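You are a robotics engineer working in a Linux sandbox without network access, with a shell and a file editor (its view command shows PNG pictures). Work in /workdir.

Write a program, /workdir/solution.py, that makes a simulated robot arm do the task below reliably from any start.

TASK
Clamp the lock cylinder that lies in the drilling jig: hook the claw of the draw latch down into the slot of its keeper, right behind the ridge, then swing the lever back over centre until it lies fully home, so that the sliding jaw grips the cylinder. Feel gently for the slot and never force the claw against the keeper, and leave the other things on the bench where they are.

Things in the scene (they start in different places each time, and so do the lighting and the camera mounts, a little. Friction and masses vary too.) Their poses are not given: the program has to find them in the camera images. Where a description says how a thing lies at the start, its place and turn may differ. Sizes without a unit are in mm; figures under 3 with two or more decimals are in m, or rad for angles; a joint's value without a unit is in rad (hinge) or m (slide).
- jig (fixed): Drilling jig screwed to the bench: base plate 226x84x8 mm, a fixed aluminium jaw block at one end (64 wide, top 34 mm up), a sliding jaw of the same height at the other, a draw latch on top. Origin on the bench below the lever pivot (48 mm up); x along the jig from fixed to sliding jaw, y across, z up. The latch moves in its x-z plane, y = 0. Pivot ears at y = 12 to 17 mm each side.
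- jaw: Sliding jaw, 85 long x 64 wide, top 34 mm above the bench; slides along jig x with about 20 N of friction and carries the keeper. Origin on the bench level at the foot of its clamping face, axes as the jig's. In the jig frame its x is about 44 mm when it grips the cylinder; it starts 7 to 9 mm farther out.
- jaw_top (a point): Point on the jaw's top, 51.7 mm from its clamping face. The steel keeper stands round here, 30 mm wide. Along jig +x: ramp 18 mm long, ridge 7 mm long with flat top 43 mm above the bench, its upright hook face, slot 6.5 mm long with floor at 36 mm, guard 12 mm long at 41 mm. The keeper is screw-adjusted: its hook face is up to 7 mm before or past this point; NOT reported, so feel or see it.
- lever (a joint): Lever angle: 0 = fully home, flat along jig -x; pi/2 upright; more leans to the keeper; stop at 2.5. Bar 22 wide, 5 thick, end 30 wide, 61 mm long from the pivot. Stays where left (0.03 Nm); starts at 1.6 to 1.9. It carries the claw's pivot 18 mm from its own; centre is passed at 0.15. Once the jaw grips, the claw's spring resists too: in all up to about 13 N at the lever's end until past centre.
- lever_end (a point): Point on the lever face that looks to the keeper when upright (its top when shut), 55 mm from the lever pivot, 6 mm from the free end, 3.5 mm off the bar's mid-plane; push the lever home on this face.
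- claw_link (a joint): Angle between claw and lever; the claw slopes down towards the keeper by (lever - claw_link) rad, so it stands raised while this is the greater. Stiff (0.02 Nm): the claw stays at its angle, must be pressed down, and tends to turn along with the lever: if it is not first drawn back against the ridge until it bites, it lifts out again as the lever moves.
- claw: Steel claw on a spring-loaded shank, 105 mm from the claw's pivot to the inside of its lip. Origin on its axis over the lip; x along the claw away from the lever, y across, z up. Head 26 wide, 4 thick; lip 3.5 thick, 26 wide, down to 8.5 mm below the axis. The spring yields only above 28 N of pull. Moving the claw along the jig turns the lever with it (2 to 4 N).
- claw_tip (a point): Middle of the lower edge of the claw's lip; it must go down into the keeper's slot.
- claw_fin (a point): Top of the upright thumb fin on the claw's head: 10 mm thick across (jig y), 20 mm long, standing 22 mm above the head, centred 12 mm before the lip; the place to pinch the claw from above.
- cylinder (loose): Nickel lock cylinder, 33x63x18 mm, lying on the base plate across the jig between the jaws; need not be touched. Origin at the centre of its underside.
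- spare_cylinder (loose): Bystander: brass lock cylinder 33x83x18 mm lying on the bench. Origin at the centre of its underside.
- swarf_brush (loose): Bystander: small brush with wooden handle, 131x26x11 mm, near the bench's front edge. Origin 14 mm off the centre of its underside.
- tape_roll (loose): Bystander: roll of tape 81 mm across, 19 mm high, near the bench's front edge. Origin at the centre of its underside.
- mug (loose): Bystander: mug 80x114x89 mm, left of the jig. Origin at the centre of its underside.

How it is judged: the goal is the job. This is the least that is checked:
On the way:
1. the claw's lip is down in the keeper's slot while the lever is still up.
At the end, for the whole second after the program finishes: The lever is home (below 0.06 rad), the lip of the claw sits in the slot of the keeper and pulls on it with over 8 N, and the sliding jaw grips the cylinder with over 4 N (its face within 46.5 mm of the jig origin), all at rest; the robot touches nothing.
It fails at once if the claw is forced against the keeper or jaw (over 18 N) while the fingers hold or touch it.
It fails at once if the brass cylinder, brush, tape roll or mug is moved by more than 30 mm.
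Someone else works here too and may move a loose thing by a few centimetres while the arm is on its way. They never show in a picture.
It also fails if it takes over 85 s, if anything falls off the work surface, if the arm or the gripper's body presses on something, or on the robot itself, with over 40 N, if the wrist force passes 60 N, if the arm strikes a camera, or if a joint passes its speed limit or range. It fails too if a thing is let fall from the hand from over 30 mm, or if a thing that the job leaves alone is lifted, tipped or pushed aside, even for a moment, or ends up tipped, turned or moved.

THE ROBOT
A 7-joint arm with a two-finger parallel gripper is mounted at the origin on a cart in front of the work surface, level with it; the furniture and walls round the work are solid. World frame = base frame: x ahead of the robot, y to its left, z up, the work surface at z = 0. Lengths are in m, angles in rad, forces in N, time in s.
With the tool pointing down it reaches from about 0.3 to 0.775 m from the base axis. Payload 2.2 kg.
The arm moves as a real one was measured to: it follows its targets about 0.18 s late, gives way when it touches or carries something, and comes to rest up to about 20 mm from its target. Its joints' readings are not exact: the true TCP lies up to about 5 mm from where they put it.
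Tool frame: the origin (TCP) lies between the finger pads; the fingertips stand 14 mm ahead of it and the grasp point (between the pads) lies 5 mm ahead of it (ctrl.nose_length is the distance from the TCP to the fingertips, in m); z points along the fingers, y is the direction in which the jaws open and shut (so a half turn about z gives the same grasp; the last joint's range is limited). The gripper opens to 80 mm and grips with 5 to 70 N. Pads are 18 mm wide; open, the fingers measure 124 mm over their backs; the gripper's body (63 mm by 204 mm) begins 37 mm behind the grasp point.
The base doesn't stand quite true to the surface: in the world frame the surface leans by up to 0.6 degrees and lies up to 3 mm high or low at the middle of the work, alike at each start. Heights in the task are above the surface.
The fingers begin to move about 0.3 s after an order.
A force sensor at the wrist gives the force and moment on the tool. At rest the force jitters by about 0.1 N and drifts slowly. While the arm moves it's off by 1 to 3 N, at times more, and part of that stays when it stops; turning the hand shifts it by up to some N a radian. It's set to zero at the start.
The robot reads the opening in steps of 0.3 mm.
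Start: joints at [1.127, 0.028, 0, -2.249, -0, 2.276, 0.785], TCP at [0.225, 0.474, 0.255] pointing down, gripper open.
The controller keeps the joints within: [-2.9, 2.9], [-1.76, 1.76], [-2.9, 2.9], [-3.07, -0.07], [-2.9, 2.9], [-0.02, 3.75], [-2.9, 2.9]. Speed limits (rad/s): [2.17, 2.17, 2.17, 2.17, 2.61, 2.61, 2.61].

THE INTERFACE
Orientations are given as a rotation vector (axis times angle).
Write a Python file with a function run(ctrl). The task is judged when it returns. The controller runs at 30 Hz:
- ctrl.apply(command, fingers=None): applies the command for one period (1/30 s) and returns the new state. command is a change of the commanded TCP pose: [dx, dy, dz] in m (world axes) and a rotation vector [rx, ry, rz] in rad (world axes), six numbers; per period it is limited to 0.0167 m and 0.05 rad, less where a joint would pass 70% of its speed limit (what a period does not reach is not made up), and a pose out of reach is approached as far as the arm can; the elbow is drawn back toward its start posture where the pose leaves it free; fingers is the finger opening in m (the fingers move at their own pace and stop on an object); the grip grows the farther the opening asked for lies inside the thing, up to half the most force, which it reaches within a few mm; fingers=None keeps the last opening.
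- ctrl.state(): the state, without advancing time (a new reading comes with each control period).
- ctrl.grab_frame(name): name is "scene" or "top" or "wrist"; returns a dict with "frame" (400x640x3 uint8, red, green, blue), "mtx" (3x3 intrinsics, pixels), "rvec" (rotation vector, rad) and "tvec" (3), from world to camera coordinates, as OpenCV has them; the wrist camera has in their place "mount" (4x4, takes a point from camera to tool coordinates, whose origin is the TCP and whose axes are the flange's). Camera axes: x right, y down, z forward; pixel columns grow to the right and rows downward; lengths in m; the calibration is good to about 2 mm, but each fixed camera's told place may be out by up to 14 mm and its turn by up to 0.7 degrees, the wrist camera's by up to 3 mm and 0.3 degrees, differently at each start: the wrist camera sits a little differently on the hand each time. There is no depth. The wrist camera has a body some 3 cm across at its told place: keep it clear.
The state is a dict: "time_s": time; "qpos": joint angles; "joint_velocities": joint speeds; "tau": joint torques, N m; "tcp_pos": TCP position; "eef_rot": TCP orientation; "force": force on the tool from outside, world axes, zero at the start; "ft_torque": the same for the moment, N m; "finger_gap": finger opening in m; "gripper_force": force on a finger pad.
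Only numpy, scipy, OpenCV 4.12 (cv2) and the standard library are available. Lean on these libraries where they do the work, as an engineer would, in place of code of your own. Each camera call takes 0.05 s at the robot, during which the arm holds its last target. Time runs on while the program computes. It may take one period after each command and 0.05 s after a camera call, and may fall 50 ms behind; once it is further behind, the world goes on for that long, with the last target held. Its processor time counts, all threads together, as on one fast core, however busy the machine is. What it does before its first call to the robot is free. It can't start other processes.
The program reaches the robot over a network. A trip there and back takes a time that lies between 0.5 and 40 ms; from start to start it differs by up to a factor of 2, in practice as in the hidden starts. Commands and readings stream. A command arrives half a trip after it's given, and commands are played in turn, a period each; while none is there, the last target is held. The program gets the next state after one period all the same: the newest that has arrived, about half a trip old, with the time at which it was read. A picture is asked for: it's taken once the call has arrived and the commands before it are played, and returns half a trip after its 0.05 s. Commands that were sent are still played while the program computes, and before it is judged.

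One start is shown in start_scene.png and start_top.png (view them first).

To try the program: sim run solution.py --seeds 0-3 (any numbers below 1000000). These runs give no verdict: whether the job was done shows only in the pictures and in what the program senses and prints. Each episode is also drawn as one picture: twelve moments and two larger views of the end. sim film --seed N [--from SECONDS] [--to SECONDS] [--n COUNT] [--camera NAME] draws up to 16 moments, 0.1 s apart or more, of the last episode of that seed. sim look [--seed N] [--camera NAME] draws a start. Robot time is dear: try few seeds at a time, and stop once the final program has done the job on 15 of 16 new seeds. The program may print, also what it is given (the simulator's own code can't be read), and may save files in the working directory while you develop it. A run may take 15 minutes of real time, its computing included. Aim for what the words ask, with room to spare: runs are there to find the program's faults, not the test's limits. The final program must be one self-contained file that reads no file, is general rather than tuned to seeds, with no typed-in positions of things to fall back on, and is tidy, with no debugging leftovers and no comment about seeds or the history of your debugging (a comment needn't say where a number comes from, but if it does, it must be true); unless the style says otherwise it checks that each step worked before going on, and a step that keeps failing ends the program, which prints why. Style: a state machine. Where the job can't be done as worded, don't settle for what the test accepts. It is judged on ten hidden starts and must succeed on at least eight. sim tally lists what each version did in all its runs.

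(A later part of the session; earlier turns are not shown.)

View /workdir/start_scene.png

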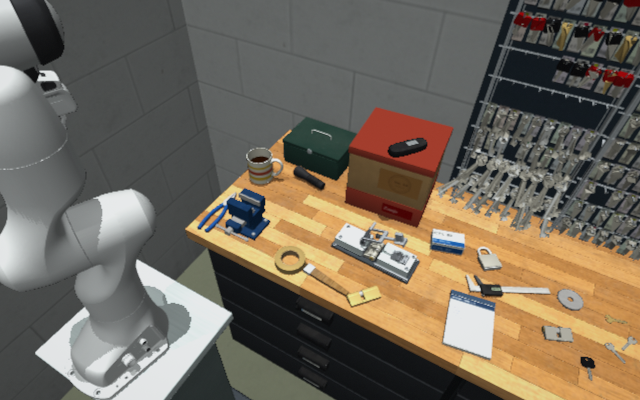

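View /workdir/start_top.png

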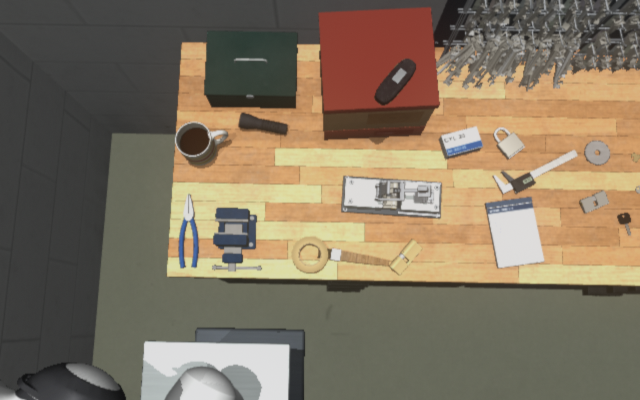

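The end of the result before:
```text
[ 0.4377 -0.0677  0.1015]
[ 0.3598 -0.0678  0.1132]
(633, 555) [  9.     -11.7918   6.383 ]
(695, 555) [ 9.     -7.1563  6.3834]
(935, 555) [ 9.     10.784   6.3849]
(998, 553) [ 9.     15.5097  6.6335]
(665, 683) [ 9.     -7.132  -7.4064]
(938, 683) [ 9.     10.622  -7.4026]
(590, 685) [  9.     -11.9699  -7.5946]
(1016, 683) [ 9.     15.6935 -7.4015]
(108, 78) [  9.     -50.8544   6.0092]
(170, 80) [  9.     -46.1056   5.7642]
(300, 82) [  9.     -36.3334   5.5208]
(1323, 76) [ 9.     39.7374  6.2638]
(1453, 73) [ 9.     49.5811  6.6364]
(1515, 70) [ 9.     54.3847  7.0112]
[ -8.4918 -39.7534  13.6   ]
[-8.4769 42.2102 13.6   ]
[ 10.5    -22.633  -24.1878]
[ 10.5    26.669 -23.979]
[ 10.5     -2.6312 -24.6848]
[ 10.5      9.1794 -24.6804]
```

```bash
cd /workdir; cat > solution.py <<'E'
"""Clamp the lock cylinder in the drilling jig by hooking and shutting its draw latch.

The top camera finds the jig roughly. The wrist camera then measures it by its screws and
fits a model of the latch. The fin is pinched lengthwise, which keeps the long gripper body
over the jig and away from what stands behind it; the slot is felt for with light forces,
and the lever is pushed home with the shut fingers. The camera checks each stage.

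Lengths are in mm and in the jig frame, except where the world or the robot is named (m).
"""
import itertools
from collections import deque
from dataclasses import dataclass

import cv2
import numpy as np
from scipy.optimize import least_squares, minimize
from scipy.spatial.transform import Rotation

MM = 1e-3
DT = 1 / 30
TIME_LIMIT = 80.0

# The jig and its latch.
PLATE_HALF = (113.0, 42.0)
PLATE_CENTRE_X = 30.0
PIVOT = np.array([0.0, 0.0, 48.0])
CRANK = 18.0
CLAW_LENGTH = 105.0
LIP_DEPTH = 8.5
FIN_X = -12.0
SLOT_FLOOR, GUARD_TOP = 36.0, 41.0
JAW_START, JAW_GRIPS = 52.0, 46.5
JAW_TO_HOOK = 51.7
LEVER_STOP, LEVER_HOME = 2.5, 0.06

# Screw heads: two each on the fixed jaw, the sliding jaw and the keeper's guard.
# x is from the jig's origin, the jaw's face and the hook face respectively.
SCREWS = np.array([[-62.7, 22, 38], [-62.7, -22, 38], [77, 22, 38], [77, -22, 38],
                   [12.5, 9, 44.5], [12.5, -9, 44.5]])

# Boxes (x from, x to, half width, z from, z to). x runs along the part, from the lever's
# pivot, the claw's pivot and the inside of the lip respectively.
LEVER_BOXES = [(22, 49, 11, -2.5, 2.5), (49, 60.5, 14.5, -3, 3)]
YOKE_BOXES = [(45, 52.5, 21, -3, 3)]
HEAD_BOXES = [(-21.5, -2.5, 4.6, 2, 23.5), (-22, 3.5, 13, -2, 2), (0, 3.5, 13, -8.5, -2)]

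# The hand.
OPEN, AROUND_FIN, ON_FIN, SHUT = 0.080, 0.040, 0.018, 0.0
PINCH_HEIGHT = 10.0      # fingertips above the claw's axis
PINCH_PITCH = 0.05       # pitch beyond the claw's own, to lift the gripper body off the lever
PINCH_LEAN = 0.3         # the hand leans toward the robot, clear of things behind the jig
PUSH_LEAN, PUSH_PITCH = 0.2, 0.3

# Camera place and the hand's pitch for each picture.
FIRST_VIEW = ((120, -35, 290), 0.3)
SIDE_VIEW = ((45, -65, 235), 0.1)
KEEPER_VIEW = ((135, -35, 225), 0.3)

# Forces (N) on the held claw.
TOUCH_FORCE, PRESS_FORCE, BITE_FORCE, CLAW_FORCE_LIMIT = 2.5, 4.0, 9.5, 14.0
# Forces (N) on the lever.
HOME_FORCE, LEVER_FORCE_LIMIT = 18.0, 35.0

# Lever angle, and the x and z at which the shut fingertips then bear on the lever's end.
PUSH_PATH = np.array([[0.0, -53, 51.5], [0.3, -46, 66], [0.62, -36, 78], [1.0, -16, 89],
                      [1.57, 15, 89], [2.0, 38, 83], [2.5, 60, 64]])


class StepFailed(Exception):
    """A step did not have its effect."""


# ---------------------------------------------------------------- geometry

def transform(rot, pos):
    matrix = np.eye(4)
    matrix[:3, :3], matrix[:3, 3] = rot.as_matrix(), pos
    return matrix


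def nudge(six):
    """The rigid transform of a shift and a rotation vector."""
    return transform(Rotation.from_rotvec(six[3:]), six[:3])


def carry(matrix, points):
    return points @ matrix[:3, :3].T + matrix[:3, 3]


def pitched(points, angle):
    """Points turned about y by each of the angles (positive dips +x)."""
    x, y, z = np.moveaxis(np.asarray(points, float), -1, 0)
    c, s = np.cos(angle), np.sin(angle)
    return np.stack(np.broadcast_arrays(c * x + s * z, y, c * z - s * x), -1)


def on_lever(points, lever):
    return PIVOT + pitched(points, lever + np.pi)


def on_yoke(points, lever, slope):
    return on_lever([CRANK, 0, 0], lever) + pitched(points, slope)


def on_head(points, lever, slope, stretch=0.0):
    return on_yoke(points, lever, slope) + pitched([1, 0, 0], slope) * (
        CLAW_LENGTH + np.asarray(stretch)[..., None])


def lip_edge(lever, slope, stretch=0.0):
    """The lower inside edge of the claw's lip."""
    return on_head([0, 0, -LIP_DEPTH], lever, slope, stretch)


def latch_angles(x, z):
    """Lever angle and claw slope that bring the lip's edge closest to (x, z)."""
    return least_squares(lambda a: lip_edge(*a)[[0, 2]] - (x, z), [1.7, 0.0],
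                         bounds=([0.5, -1.2], [LEVER_STOP - 0.05, 0.6])).x


@dataclass
class Jig:
    """What is known of the jig: its pose in the world (mm) and the state of its parts."""
    pose: np.ndarray
    jaw: float = JAW_START
    hook: float = JAW_START + JAW_TO_HOOK
    lever: float = np.nan
    slope: float = np.nan
    stretch: float = 0.0

    @property
    def rot(self):
        return Rotation.from_matrix(self.pose[:3, :3])

    @property
    def far_side(self):
        """The sign of jig y that points away from the robot."""
        return np.sign(self.pose[0, 1])

    @property
    def lip(self):
        return lip_edge(self.lever, self.slope, self.stretch)

    @property
    def hooked(self):
        return abs(self.lip[0] - self.hook) < 3.0 and self.lip[2] < GUARD_TOP - 1.0

    def to_world(self, point):
        return carry(self.pose, np.asarray(point, float)) * MM

    def from_world(self, point):
        return carry(np.linalg.inv(self.pose), point / MM)

    def hand(self, lean, pitch):
        """World orientation of a hand that opens along the jig, camera on the far side."""
        side = self.far_side
        down = Rotation.from_matrix([[0, side, 0], [side, 0, 0], [0, 0, -1]])
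        return self.rot * Rotation.from_euler("xy", [side * lean, pitch]) * down

    def __str__(self):
        return (f"lever {self.lever:.2f} rad, lip at x {self.lip[0]:.1f} z {self.lip[2]:.1f}, "
                f"hook face {self.hook:.1f}, jaw {self.jaw:.1f}")


# ---------------------------------------------------------------- vision

@dataclass
class View:
    """A picture and the transform (mm) from some frame to its camera."""
    image: np.ndarray
    mtx: np.ndarray
    to_camera: np.ndarray

    def within(self, pose):
        """The same view, for points given in the frame that has this pose."""
        return View(self.image, self.mtx, self.to_camera @ pose)

    def project(self, points):
        q = carry(self.to_camera, points) @ self.mtx.T
        return q[..., :2] / q[..., 2:]

    def sample(self, points, image=None):
        """Image values at a two-dimensional array of points."""
        return cv2.remap(self.image if image is None else image,
                         self.project(points).astype(np.float32), None, cv2.INTER_LINEAR)

    def log_grey(self):
        return np.log(self.image.astype(np.float32).mean(2) + 10)


def grid(xs, ys, zs):
    """A plane of points; one of the three arguments is a single number."""
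    return np.stack(np.meshgrid(xs, ys, zs, indexing="ij"), -1).squeeze()


def find_jig(shot):
    """The jig as the top camera shows it: a grey rectangle on the coloured bench."""
    view = View(shot["frame"], shot["mtx"],
                transform(Rotation.from_rotvec(shot["rvec"]), shot["tvec"] / MM))
    step = 3.0
    reachable = grid(np.arange(250, 800, step), np.arange(-750, 750, step), 25.0)
    flat = view.sample(reachable).astype(np.float32)
    saturation = np.ptp(flat, axis=2) / (flat.max(2) + 1)
    grey = np.clip((0.32 - saturation) / 0.12, 0, 1) * (flat.max(2) > 0).astype(np.float32)
    span = np.arange(-47, 48) * step
    offsets = grid(span, span, 0.0)
    found = []
    for yaw in np.radians(np.arange(0, 180, 3)):
        local = abs(offsets @ Rotation.from_euler("z", yaw).as_matrix())[..., :2]
        plate = (local < PLATE_HALF).all(2)
        rim = (local < np.add(PLATE_HALF, 15)).all(2) & ~plate
        match = cv2.filter2D(grey, -1, (plate / plate.sum() - rim / rim.sum()).astype(np.float32))
        _, score, _, (col, row) = cv2.minMaxLoc(match)
        found.append((score, yaw, row, col))
    score, yaw, row, col = max(found)
    if score < 0.5:
        raise StepFailed("the top camera does not show the jig")

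    centre = reachable[row, col] * (1, 1, 0)
    turns = [Rotation.from_euler("z", yaw + half) for half in (0, np.pi)]
    poses = [transform(turn, centre - turn.apply([PLATE_CENTRE_X, 0, 0])) for turn in turns]
    bare_top = grid(np.arange(-55, -25, 2.0), np.arange(-16, 17, 2.0), 34.0)
    return Jig(max(poses, key=lambda pose: view.within(pose).sample(bare_top).mean()))


def finger_offset(shot):
    """How far (mm) along tool y the told camera mount puts the open fingers off centre."""
    mount = shot["mount"].copy()
    mount[:3, 3] /= MM
    view = View(shot["frame"], shot["mtx"], np.linalg.inv(mount))
    ys = np.arange(43, 56, 0.1)
    pad_backs = []
    for side in (1, -1):
        profile = view.sample(grid(9.0, side * ys, np.arange(-1, 5, 0.5)), view.log_grey()).mean(1)
        pad_backs.append(side * ys[np.argmax(profile[6:] - profile[:-6]) + 3])
    return float(np.clip(np.mean(pad_backs), -4, 4))


def screw_points(jaw, hook):
    return SCREWS + np.outer(np.repeat([0, jaw, hook], 2), [1, 0, 0])


def screw_response(view, points, step):
    """How much darker each point of a plane is than all of a ring around it."""
    flat = view.sample(points, view.log_grey())
    flat = cv2.GaussianBlur(flat, None, 0.4 / step)
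    ring = np.zeros((2 * round(2.6 / step) + 1,) * 2, np.uint8)
    cv2.circle(ring, (len(ring) // 2,) * 2, len(ring) // 2, 1)
    depth = cv2.erode(flat, ring) - cv2.GaussianBlur(flat, None, 0.7 / step)
    return cv2.GaussianBlur(np.maximum(depth, 0), None, 0.5 / step)


def align_to_screws(view, jig):
    """Shift and turn the rough pose until the jaws' four screws fall on dark spots."""
    step = 0.5
    xs, ys = np.arange(-115, 180, step), np.arange(-75, 75, step)
    response = screw_response(view.within(jig.pose), grid(xs, ys, SCREWS[0, 2]), step)
    response = cv2.dilate(np.minimum(response, 0.12), np.ones((9, 5), np.uint8))
    response = cv2.GaussianBlur(response, None, 1.5)
    reach = round(40 / step)
    found = []
    for yaw in np.radians(np.arange(-6, 6.1, 0.5)):
        corners = Rotation.from_euler("z", yaw).apply(screw_points(jig.jaw, jig.hook)[:4])
        cells = np.round((corners[:, :2] - (xs[0], ys[0])) / step).astype(int)
        match = sum(cv2.getRectSubPix(response, (2 * reach + 1,) * 2, (float(j), float(i)))
                    for i, j in cells)
        _, score, _, (j, i) = cv2.minMaxLoc(match)
        found.append((score, yaw, (i - reach) * step, (j - reach) * step))
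    score, yaw, dx, dy = max(found)
    if score < 0.2:
        raise StepFailed("the wrist camera does not show the jig's screws")
    jig.pose = jig.pose @ nudge([dx, dy, 0, 0, 0, yaw])


def spot_screws(view, jig):
    """Pixel places of the screws that the view shows, by index."""
    step = 0.25
    view = view.within(jig.pose)
    points = screw_points(jig.jaw, jig.hook)
    spots = {}
    for first, reach in ((0, 6), (2, 12), (4, 13)):
        patches = [grid(x + np.arange(-reach - 3, reach + 3, step), y + np.arange(-8, 8, step), z)
                   for x, y, z in points[first:first + 2]]
        maps = [screw_response(view, patch, step) for patch in patches]
        both = sum(cv2.dilate(np.sqrt(m), np.ones((7, 7), np.uint8)) for m in maps)
        near = cv2.dilate((both == both.max()).astype(np.uint8), np.ones((9, 9), np.uint8))
        for index, patch, response in zip((first, first + 1), patches, maps):
            _, peak, _, (j, i) = cv2.minMaxLoc(response, near)
            if peak > 0.03:
                weight = np.maximum(response - peak / 2, 0)
                weight *= np.linalg.norm(patch - patch[i, j], axis=2) < 2
                spots[index] = view.project(np.tensordot(weight, patch) / weight.sum())
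    return spots


def fit_jig(views, jig):
    """Fit the jig's pose, jaw and hook face to the screws; return the views in the jig frame.

    Each view may shift a little, since the arm's readings are not exact.
    """
    spots = [spot_screws(view, jig) for view in views]
    seen = {index for found in spots for index in found}
    if len(seen) < 5:
        raise StepFailed(f"only {len(seen)} of the jig's six screws are visible")
    tilt = jig.pose[2, :2]

    def corrected(p):
        return [View(v.image, v.mtx, nudge(shift) @ v.to_camera @ jig.pose @ nudge(p[:6]))
                for v, shift in zip(views, p[8:].reshape(-1, 6))]

    def pixel_errors(p):
        points = screw_points(*p[6:8])
        return np.concatenate([view.project(points[index]) - pixel
                               for view, found in zip(corrected(p), spots)
                               for index, pixel in found.items()])

    def residuals(p):
        level = np.array([tilt[1] + p[3], p[4] - tilt[0]]) / 0.008
        height = (jig.pose[2, 3] + p[2]) / 5.0
        shifts = p[8:].reshape(-1, 6) / np.repeat([0.7, 0.003], 3)
        return np.r_[pixel_errors(p) / 0.3, level, height, shifts.ravel()]

    start = np.r_[np.zeros(6), jig.jaw, jig.hook, np.zeros(6 * len(views))]
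    p = least_squares(residuals, start, loss="soft_l1", x_scale="jac", max_nfev=25).x
    if np.percentile(abs(pixel_errors(p)), 80) > 1.0:
        raise StepFailed("the spots in the pictures do not fit the jig's screws")
    in_jig = corrected(p)
    jig.pose, jig.jaw, jig.hook = jig.pose @ nudge(p[:6]), p[6], p[7]
    return in_jig


def box_edges(boxes, spacing=4.0):
    """Points along the boxes' edges, each with its direction and its two faces' normals."""
    rows, axes = [], np.eye(3)
    for x0, x1, half, z0, z1 in boxes:
        centre = np.array([x0 + x1, 0, z0 + z1]) / 2
        size = np.array([x1 - x0, 2 * half, z1 - z0])
        for k, a, b in itertools.product(range(3), (1, -1), (1, -1)):
            one, other = a * axes[k - 1], b * axes[k - 2]
            count = max(1, round(size[k] / spacing))
            for t in (np.arange(count) + 0.5) / count - 0.5:
                rows.append((centre + size * (t * axes[k] + (one + other) / 2), axes[k], one, other))
    return np.moveaxis(np.array(rows), 1, 0)


class EdgeMap:
    """Scores how well the outlines of boxes lie on a view's edges."""

    def __init__(self, view, blur):
        self.view = view
        self.eye = np.linalg.inv(view.to_camera)[:3, 3]
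        log = cv2.GaussianBlur(np.log(view.image.astype(np.float32) + 10), None, 0.7)
        gx, gy = (cv2.Sobel(log, -1, *order, scale=1 / 8) for order in ((1, 0), (0, 1)))
        tensor = np.dstack([(gx * gx).mean(2), (gx * gy).mean(2), (gy * gy).mean(2)])
        strength = np.sqrt(tensor[..., :1] + tensor[..., 2:]) + 1e-6
        self.tensor = cv2.GaussianBlur(tensor / (strength * (strength + 0.05)), None, blur)

    def score(self, points, along, one, other):
        """Per pose (first axis), the edge strength summed over the part's outline."""
        ray = self.eye - points
        outline = (ray * one).sum(-1) * (ray * other).sum(-1) < 0
        du, dv = np.moveaxis(self.view.project(points + along) - self.view.project(points), -1, 0)
        xx, xy, yy = np.moveaxis(self.view.sample(points, self.tensor), -1, 0)
        across_minus_along = ((xx - yy) * (dv * dv - du * du) - 4 * xy * du * dv) / (
            du * du + dv * dv + 1e-9)
        return (across_minus_along * outline).sum(1)


LEVER_EDGES, YOKE_EDGES, HEAD_EDGES = map(box_edges, (LEVER_BOXES, YOKE_BOXES, HEAD_BOXES))


def latch_score(maps, states):
    """Edge support for each row (lever, slope, stretch) of states."""
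    lever, slope, stretch = np.atleast_2d(states).T[..., None]
    parts = [(on_lever(LEVER_EDGES[0], lever), LEVER_EDGES, lever + np.pi),
             (on_yoke(YOKE_EDGES[0], lever, slope), YOKE_EDGES, slope),
             (on_head(HEAD_EDGES[0], lever, slope, stretch), HEAD_EDGES, slope)]
    total = 0
    for points, edges, angle in parts:
        directions = [pitched(d, angle) for d in edges[1:]]
        total = total + sum(m.score(points, *directions) for m in maps)
    return total / len(maps)


def fit_latch(views, jig):
    """Fit the lever angle, the claw's slope and its spring's stretch to the views' edges."""
    states = []
    for lever in np.arange(0, LEVER_STOP, 0.06):
        dx, _, dz = np.array([jig.hook, 0, SLOT_FLOOR + 0.5]) - on_lever([CRANK, 0, 0], lever)
        length = np.sqrt(dx * dx + dz * dz - LIP_DEPTH ** 2)
        seated = np.arctan2(-dz, dx) - np.arctan2(LIP_DEPTH, length)
        states += [(lever, slope, 0) for slope in np.arange(seated, -0.7, -0.025)]
        if length > CLAW_LENGTH:
            states.append((lever, seated, length - CLAW_LENGTH))
    states = np.array(states)
    rough = latch_score([EdgeMap(view, 1.8) for view in views], states)
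    maps = [EdgeMap(view, 0.7) for view in views]

    def refine(state):
        free = 3 if state[2] > 0 else 2
        simplex = state[:free] + np.vstack([np.zeros(3), np.diag([0.03, 0.01, 0.7])])[:free + 1, :free]
        fit = minimize(lambda s: -latch_score(maps, np.r_[s, 0][:3])[0], state[:free],
                       method="Nelder-Mead", options={"initial_simplex": simplex, "maxfev": 45})
        return (-fit.fun, *np.r_[fit.x, 0][:3])

    support, *state = max(refine(states[i]) for i in np.argsort(-rough)[:3])
    if support < 12:
        raise StepFailed("the pictures do not show the latch clearly")
    jig.lever, jig.slope, jig.stretch = state
    return support
E
cat > vt.py <<'E'
import glob,pickle,time,sys
from solution import *
import solution as S
np.set_printoptions(precision=2,suppress=True,linewidth=160)
def draw(v,jig,z=2):
    im=cv2.resize(v.image[...,::-1],None,fx=z,fy=z,interpolation=cv2.INTER_CUBIC)
    eye=np.linalg.inv(v.to_camera)[:3,3]
    E=[box_edges(b,1.5) for b in (LEVER_BOXES,YOKE_BOXES,HEAD_BOXES)]
    for p,e,a in[(on_lever(E[0][0],jig.lever),E[0],jig.lever+np.pi),(on_yoke(E[1][0],jig.lever,jig.slope),E[1],jig.slope),(on_head(E[2][0],jig.lever,jig.slope,jig.stretch),E[2],jig.slope)]:
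        m=((eye-p)*pitched(e[2],a)).sum(-1)*((eye-p)*pitched(e[3],a)).sum(-1)<0
        for u in v.project(p[m]): cv2.circle(im,tuple(np.round((u+.5)*z-.5).astype(int)),1,(0,255,0),-1)
    for u in v.project(screw_points(jig.jaw,jig.hook)): cv2.circle(im,tuple(np.round((u+.5)*z-.5).astype(int)),1,(0,0,255),-1)
    for u in v.project(np.array([[jig.hook,y,43] for y in range(-15,16,3)],float)): cv2.circle(im,tuple(np.round((u+.5)*z-.5).astype(int)),1,(255,0,0),-1)
    return im
def mk(f,s,dy=0):
    T=transform(Rotation.from_rotvec(s['eef_rot']),s['tcp_pos'])@f['mount'];T[:3,3]/=MM
    return View(f['frame'],f['mtx'],np.linalg.inv(T))
if __name__=='__main__':
  rows=[]
  for n in sorted(glob.glob('d/e2*')):
    top,w0,V,log,o,yaw=pickle.load(open(n,'rb'))
    t=time.time();jig=find_jig(top);vs=[mk(*v) for v in V[:3]];p0=jig.pose[:3,3].copy()
    align_to_screws(vs[2],jig);p1=jig.pose[:3,3].copy();t1=time.time()
    print([sorted(spot_screws(v,jig)) for v in vs],[finger_offset(f) for f in [w0]+[v[0] for v in V[:3]]],w0['mount'][:3,3]*1e3)
    for sel in([2],[1],[1,2]):
        w=fit_jig([vs[i] for i in sel],jig);t2=time.time();s=fit_latch(w,jig);print(sel,jig.pose[:3,3],jig.rot.as_rotvec()*57.3,jig,'%.3f %.1f'%(jig.slope,s),time.time()-t2)
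    print(p0,p1,t1-t)
    rows.append(np.hstack([draw(v,jig)[0:560,280:1120] for v in w]))
  cv2.imwrite('m.png',np.vstack(rows[:3]))
E
OMP_NUM_THREADS=1 python3 vt.py
```

View /workdir/m.png

```text
[[0, 1, 3], [0, 1, 2, 3, 4, 5], [0, 1, 2, 4, 5]] [0.9500000000000135, 0.9000000000000128, 0.9000000000000128, 0.8500000000000121] [ 69.56   8.06 -78.89]
[2] [ 471.02 -342.73   -2.67] [ -0.57   0.51 -83.99] lever 1.76 rad, lip at x 99.3 z 109.0, hook face 108.6, jaw 52.4 -0.505 36.8 0.14157915115356445
[1] [ 473.36 -340.25   -4.33] [ -0.1    0.67 -83.67] lever 1.76 rad, lip at x 101.2 z 104.6, hook face 110.1, jaw 53.9 -0.459 35.7 0.13428473472595215
[1, 2] [ 471.89 -341.64   -3.36] [ -0.55   0.75 -83.9 ] lever 1.76 rad, lip at x 101.7 z 103.4, hook face 109.1, jaw 52.8 -0.447 33.6 0.21919775009155273
[ 480.86 -333.16    0.  ] [ 470.97 -344.26    0.  ] 0.2809791564941406
Traceback (most recent call last):
  File "/workdir/vt.py", line 23, in <module>
    align_to_screws(vs[2],jig);p1=jig.pose[:3,3].copy();t1=time.time()
    ~~~~~~~~~~~~~~~^^^^^^^^^^^
  File "/workdir/solution.py", line 271, in align_to_screws
    raise StepFailed("the wrist camera does not show the jig's screws")
solution.StepFailed: the wrist camera does not show the jig's screws
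```

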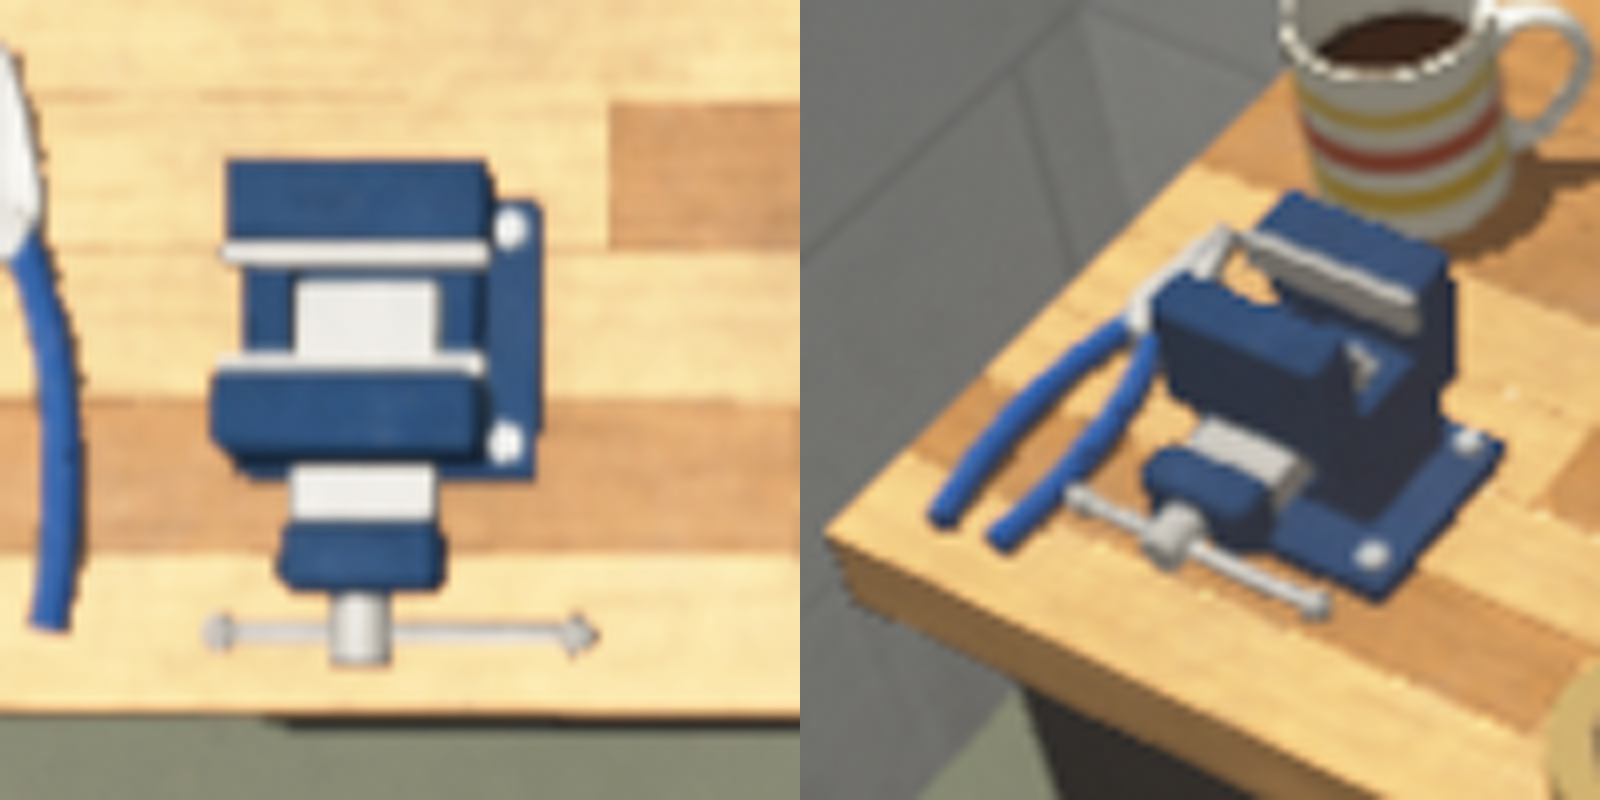

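```bash
cd /workdir; cat > vt2.py <<'E'
from vt import *
rows=[]
for n in sorted(glob.glob('d/e2*')):
    top,w0,V,log,o,yaw=pickle.load(open(n,'rb'))
    jig=find_jig(top);v=mk(*V[2]).within(jig.pose);print(jig.rot.as_rotvec()*57.3)
    g=grid(np.arange(-100,170,.33),np.arange(-50,50,.33),38.)
    r=screw_response(v,g,.33)
    rows.append(np.hstack([v.sample(g).transpose(1,0,2)[...,::-1],np.dstack([np.clip(r.T*1500,0,255).astype('uint8')]*3)]))
cv2.imwrite('m.png',np.vstack(rows))
E
python3 vt2.py
```

View /workdir/m.png

```text
[  0.     0.   -84.01]
[  0.     0.   -72.01]
[  -0.     -0.   -111.01]
[  -0.     -0.   -105.01]
[ -0.    -0.   -99.01]
```

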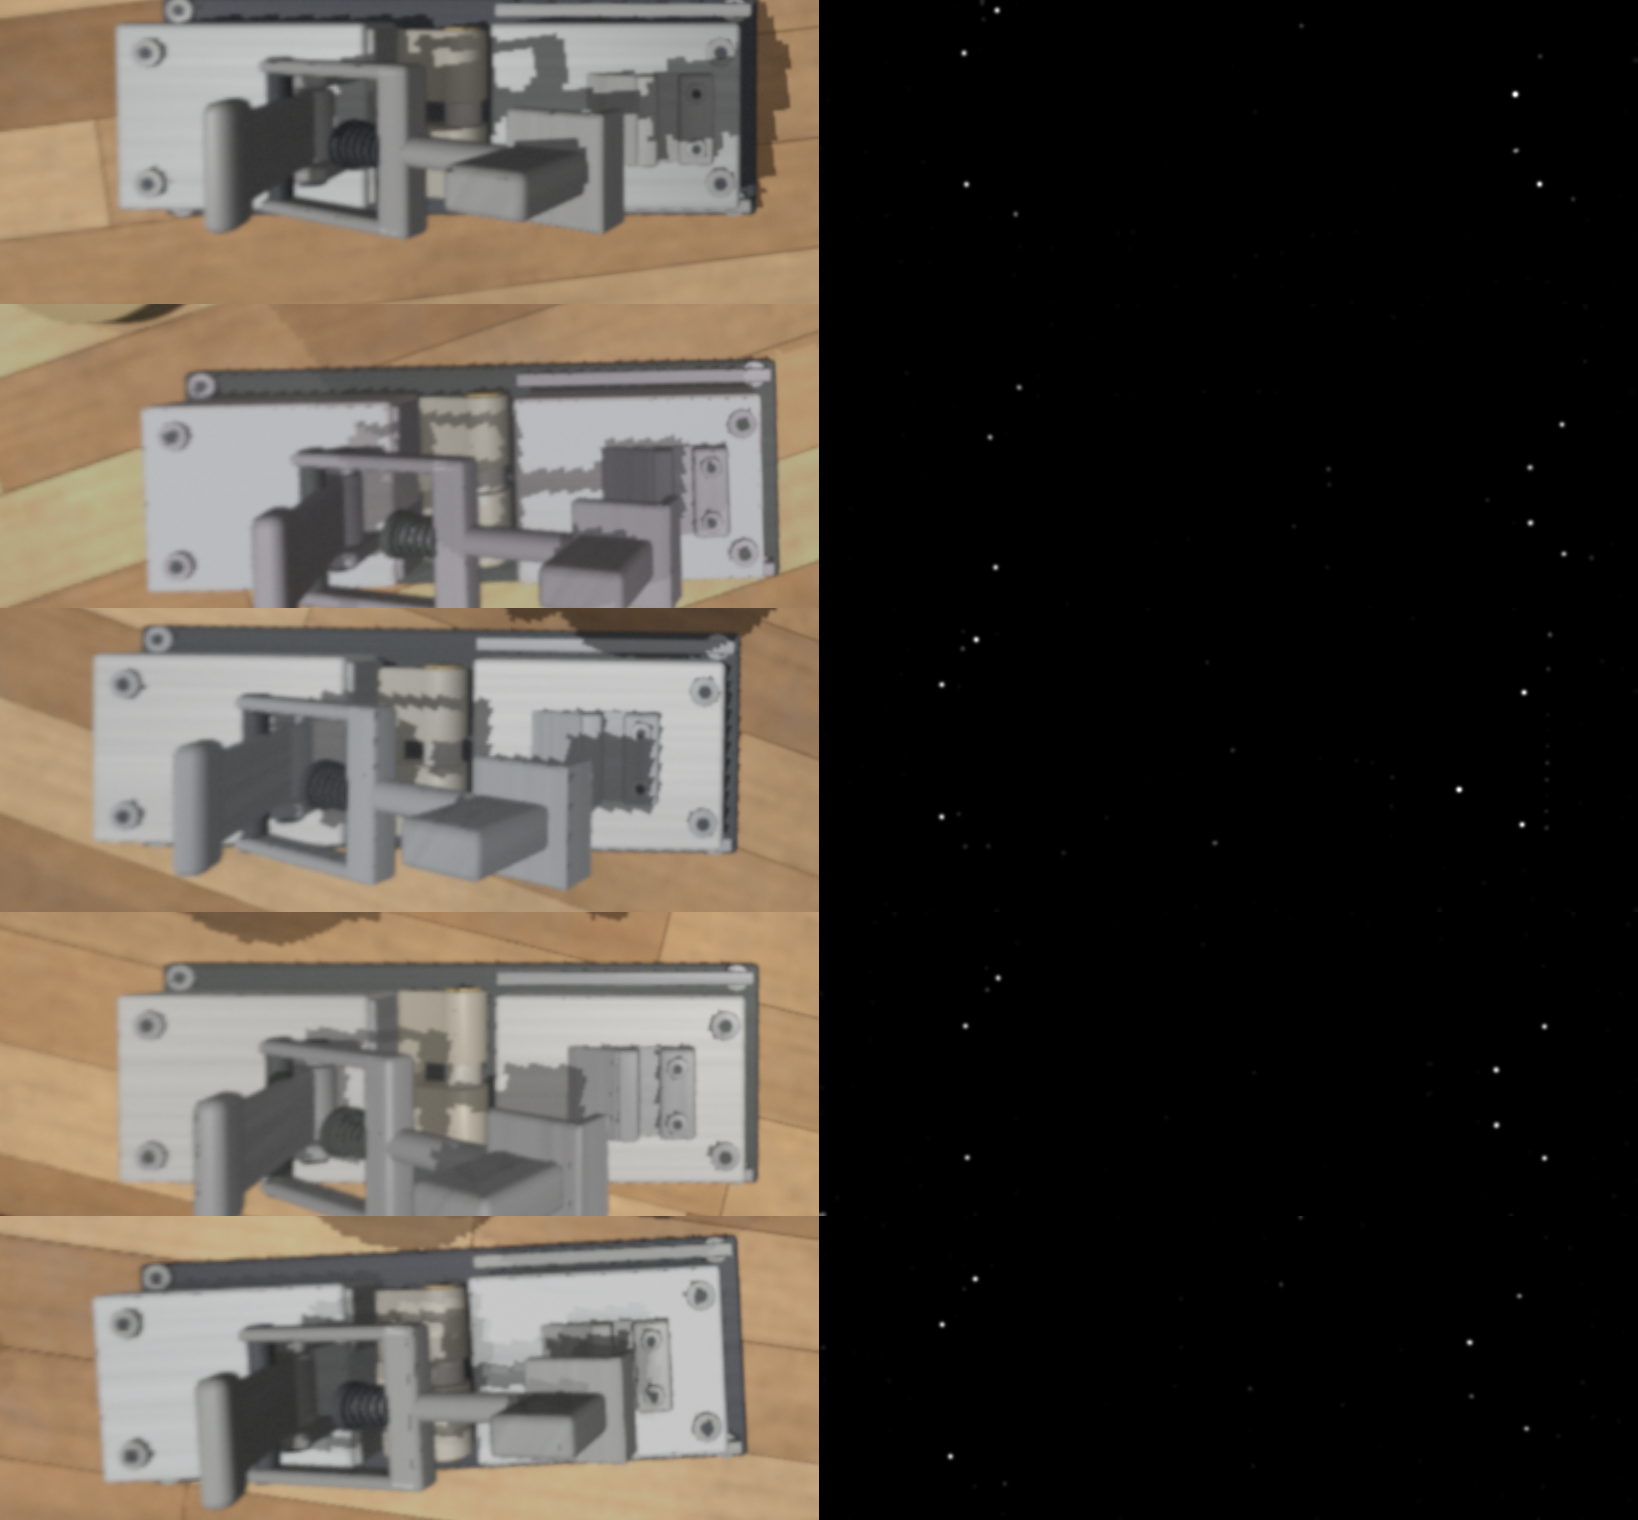

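```bash
cd /workdir; python3 - <<'E'
s=open('solution.py').read()
s=s.replace("cv2.dilate(np.minimum(response, 0.12), np.ones((9, 5), np.uint8))","cv2.dilate(np.minimum(response / 0.08, 1), np.ones((15, 7), np.uint8))")
s=s.replace("GaussianBlur(response, None, 1.5)","GaussianBlur(response, None, 2.0)").replace("    if score < 0.2:\n","    if score < 2.0:\n")
open('solution.py','w').write(s)
E
OMP_NUM_THREADS=1 python3 vt.py
```

View /workdir/m.png

```text
[[0, 1, 3], [0, 1, 2, 3, 4, 5], [0, 1, 2, 4, 5]] [0.9500000000000135, 0.9000000000000128, 0.9000000000000128, 0.8500000000000121] [ 69.56   8.06 -78.89]
[2] [ 471.02 -342.73   -2.67] [ -0.57   0.51 -83.99] lever 1.76 rad, lip at x 99.3 z 109.0, hook face 108.6, jaw 52.4 -0.505 36.8 0.13192486763000488
[1] [ 473.36 -340.25   -4.33] [ -0.1    0.67 -83.67] lever 1.76 rad, lip at x 101.2 z 104.6, hook face 110.1, jaw 53.9 -0.459 35.7 0.13017678260803223
[1, 2] [ 471.89 -341.64   -3.36] [ -0.55   0.75 -83.9 ] lever 1.76 rad, lip at x 101.7 z 103.4, hook face 109.1, jaw 52.8 -0.447 33.6 0.21330738067626953
[ 480.86 -333.16    0.  ] [ 470.97 -344.26    0.  ] 0.2728910446166992
[[0, 1, 3, 5], [0, 1, 2, 3, 4, 5], [0, 1, 2, 3, 4, 5]] [0.5500000000000078, 0.5500000000000078, 0.5000000000000071, 0.4500000000000064] [ 69.56   8.06 -78.9 ]
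[2] [ 508.89 -252.57   -4.4 ] [ -0.48   0.65 -73.25] lever 1.78 rad, lip at x 104.7 z 95.6, hook face 105.4, jaw 52.4 -0.369 33.7 0.13047003746032715
[1] [ 510.57 -251.29   -3.83] [ -0.57   0.73 -73.16] lever 1.66 rad, lip at x 104.2 z 89.9, hook face 105.3, jaw 51.8 -0.310 37.4 0.1298377513885498
[1, 2] [ 509.59 -252.22   -3.94] [ -0.69   0.93 -73.21] lever 1.78 rad, lip at x 106.2 z 90.2, hook face 105.2, jaw 51.9 -0.317 34.1 0.2109057903289795
[ 489.73 -241.47    0.  ] [ 508.61 -254.26    0.  ] 0.2621581554412842
[[0, 1, 2, 3, 5], [0, 1, 2, 3, 4], [0, 1, 2, 3, 4]] [1.7500000000000249, 1.7000000000000242, 1.7000000000000242, 1.7000000000000242] [ 69.56   8.05 -78.9 ]
[2] [ 516.15 -264.05   -1.27] [  -0.25    0.36 -110.24] lever 1.75 rad, lip at x 99.3 z 108.9, hook face 97.0, jaw 53.4 -0.503 33.0 0.13032770156860352
[1] [ 516.31 -262.2    -0.65] [  -0.1     0.42 -110.04] lever 1.64 rad, lip at x 98.0 z 107.8, hook face 96.8, jaw 53.0 -0.490 36.8 0.13003277778625488
[1, 2] [ 516.08 -263.09   -0.97] [  -0.22    0.48 -110.13] lever 1.75 rad, lip at x 99.5 z 108.5, hook face 97.0, jaw 53.3 -0.499 31.7 0.21435952186584473
[ 518.75 -262.99    0.  ] [ 515.34 -264.9     0.  ] 0.26645946502685547
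[[0, 1, 3, 5], [0, 1, 2, 3, 4, 5], [0, 1, 2, 3, 4, 5]] [-1.0000000000000142, -1.0000000000000142, -1.0000000000000142, -1.050000000000015] [ 69.56   8.05 -78.9 ]
[2] [ 525.66 -387.49   -2.09] [  -0.44    0.44 -104.96] lever 1.71 rad, lip at x 95.7 z 114.9, hook face 101.5, jaw 53.1 -0.566 30.7 0.12482309341430664
[1] [ 525.26 -387.41   -2.83] [  -0.2     0.56 -104.9 ] lever 1.59 rad, lip at x 95.4 z 111.6, hook face 101.4, jaw 52.8 -0.528 36.8 0.12561869621276855
[1, 2] [ 525.15 -387.62   -2.27] [  -0.36    0.72 -104.9 ] lever 1.59 rad, lip at x 94.7 z 112.7, hook face 101.2, jaw 52.7 -0.540 31.0 0.20401835441589355
[ 518.76 -376.02    0.  ] [ 525.22 -388.62    0.  ] 0.26204919815063477
[[0, 1, 2, 3, 5], [0, 1, 2, 3, 4, 5], [0, 1, 2, 3, 4, 5]] [-0.4000000000000057, -0.4000000000000057, -0.350000000000005, -0.4000000000000057] [ 69.56   8.06 -78.89]
[2] [ 537.75 -193.25   -1.27] [  -0.38    0.25 -101.83] lever 1.82 rad, lip at x 105.7 z 94.4, hook face 99.4, jaw 52.2 -0.359 37.6 0.12491631507873535
[1] [ 538.09 -191.43   -2.56] [  -0.16   -0.51 -101.77] lever 1.74 rad, lip at x 106.1 z 87.9, hook face 100.7, jaw 39.7 -0.293 35.3 0.12638139724731445
[1, 2] [ 537.1  -192.58   -1.08] [  -0.49    0.44 -101.8 ] lever 1.71 rad, lip at x 105.4 z 88.2, hook face 99.4, jaw 52.1 -0.295 30.6 0.2070772647857666
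[ 533.69 -189.37    0.  ] [ 537.51 -194.02    0.  ] 0.2604358196258545
```

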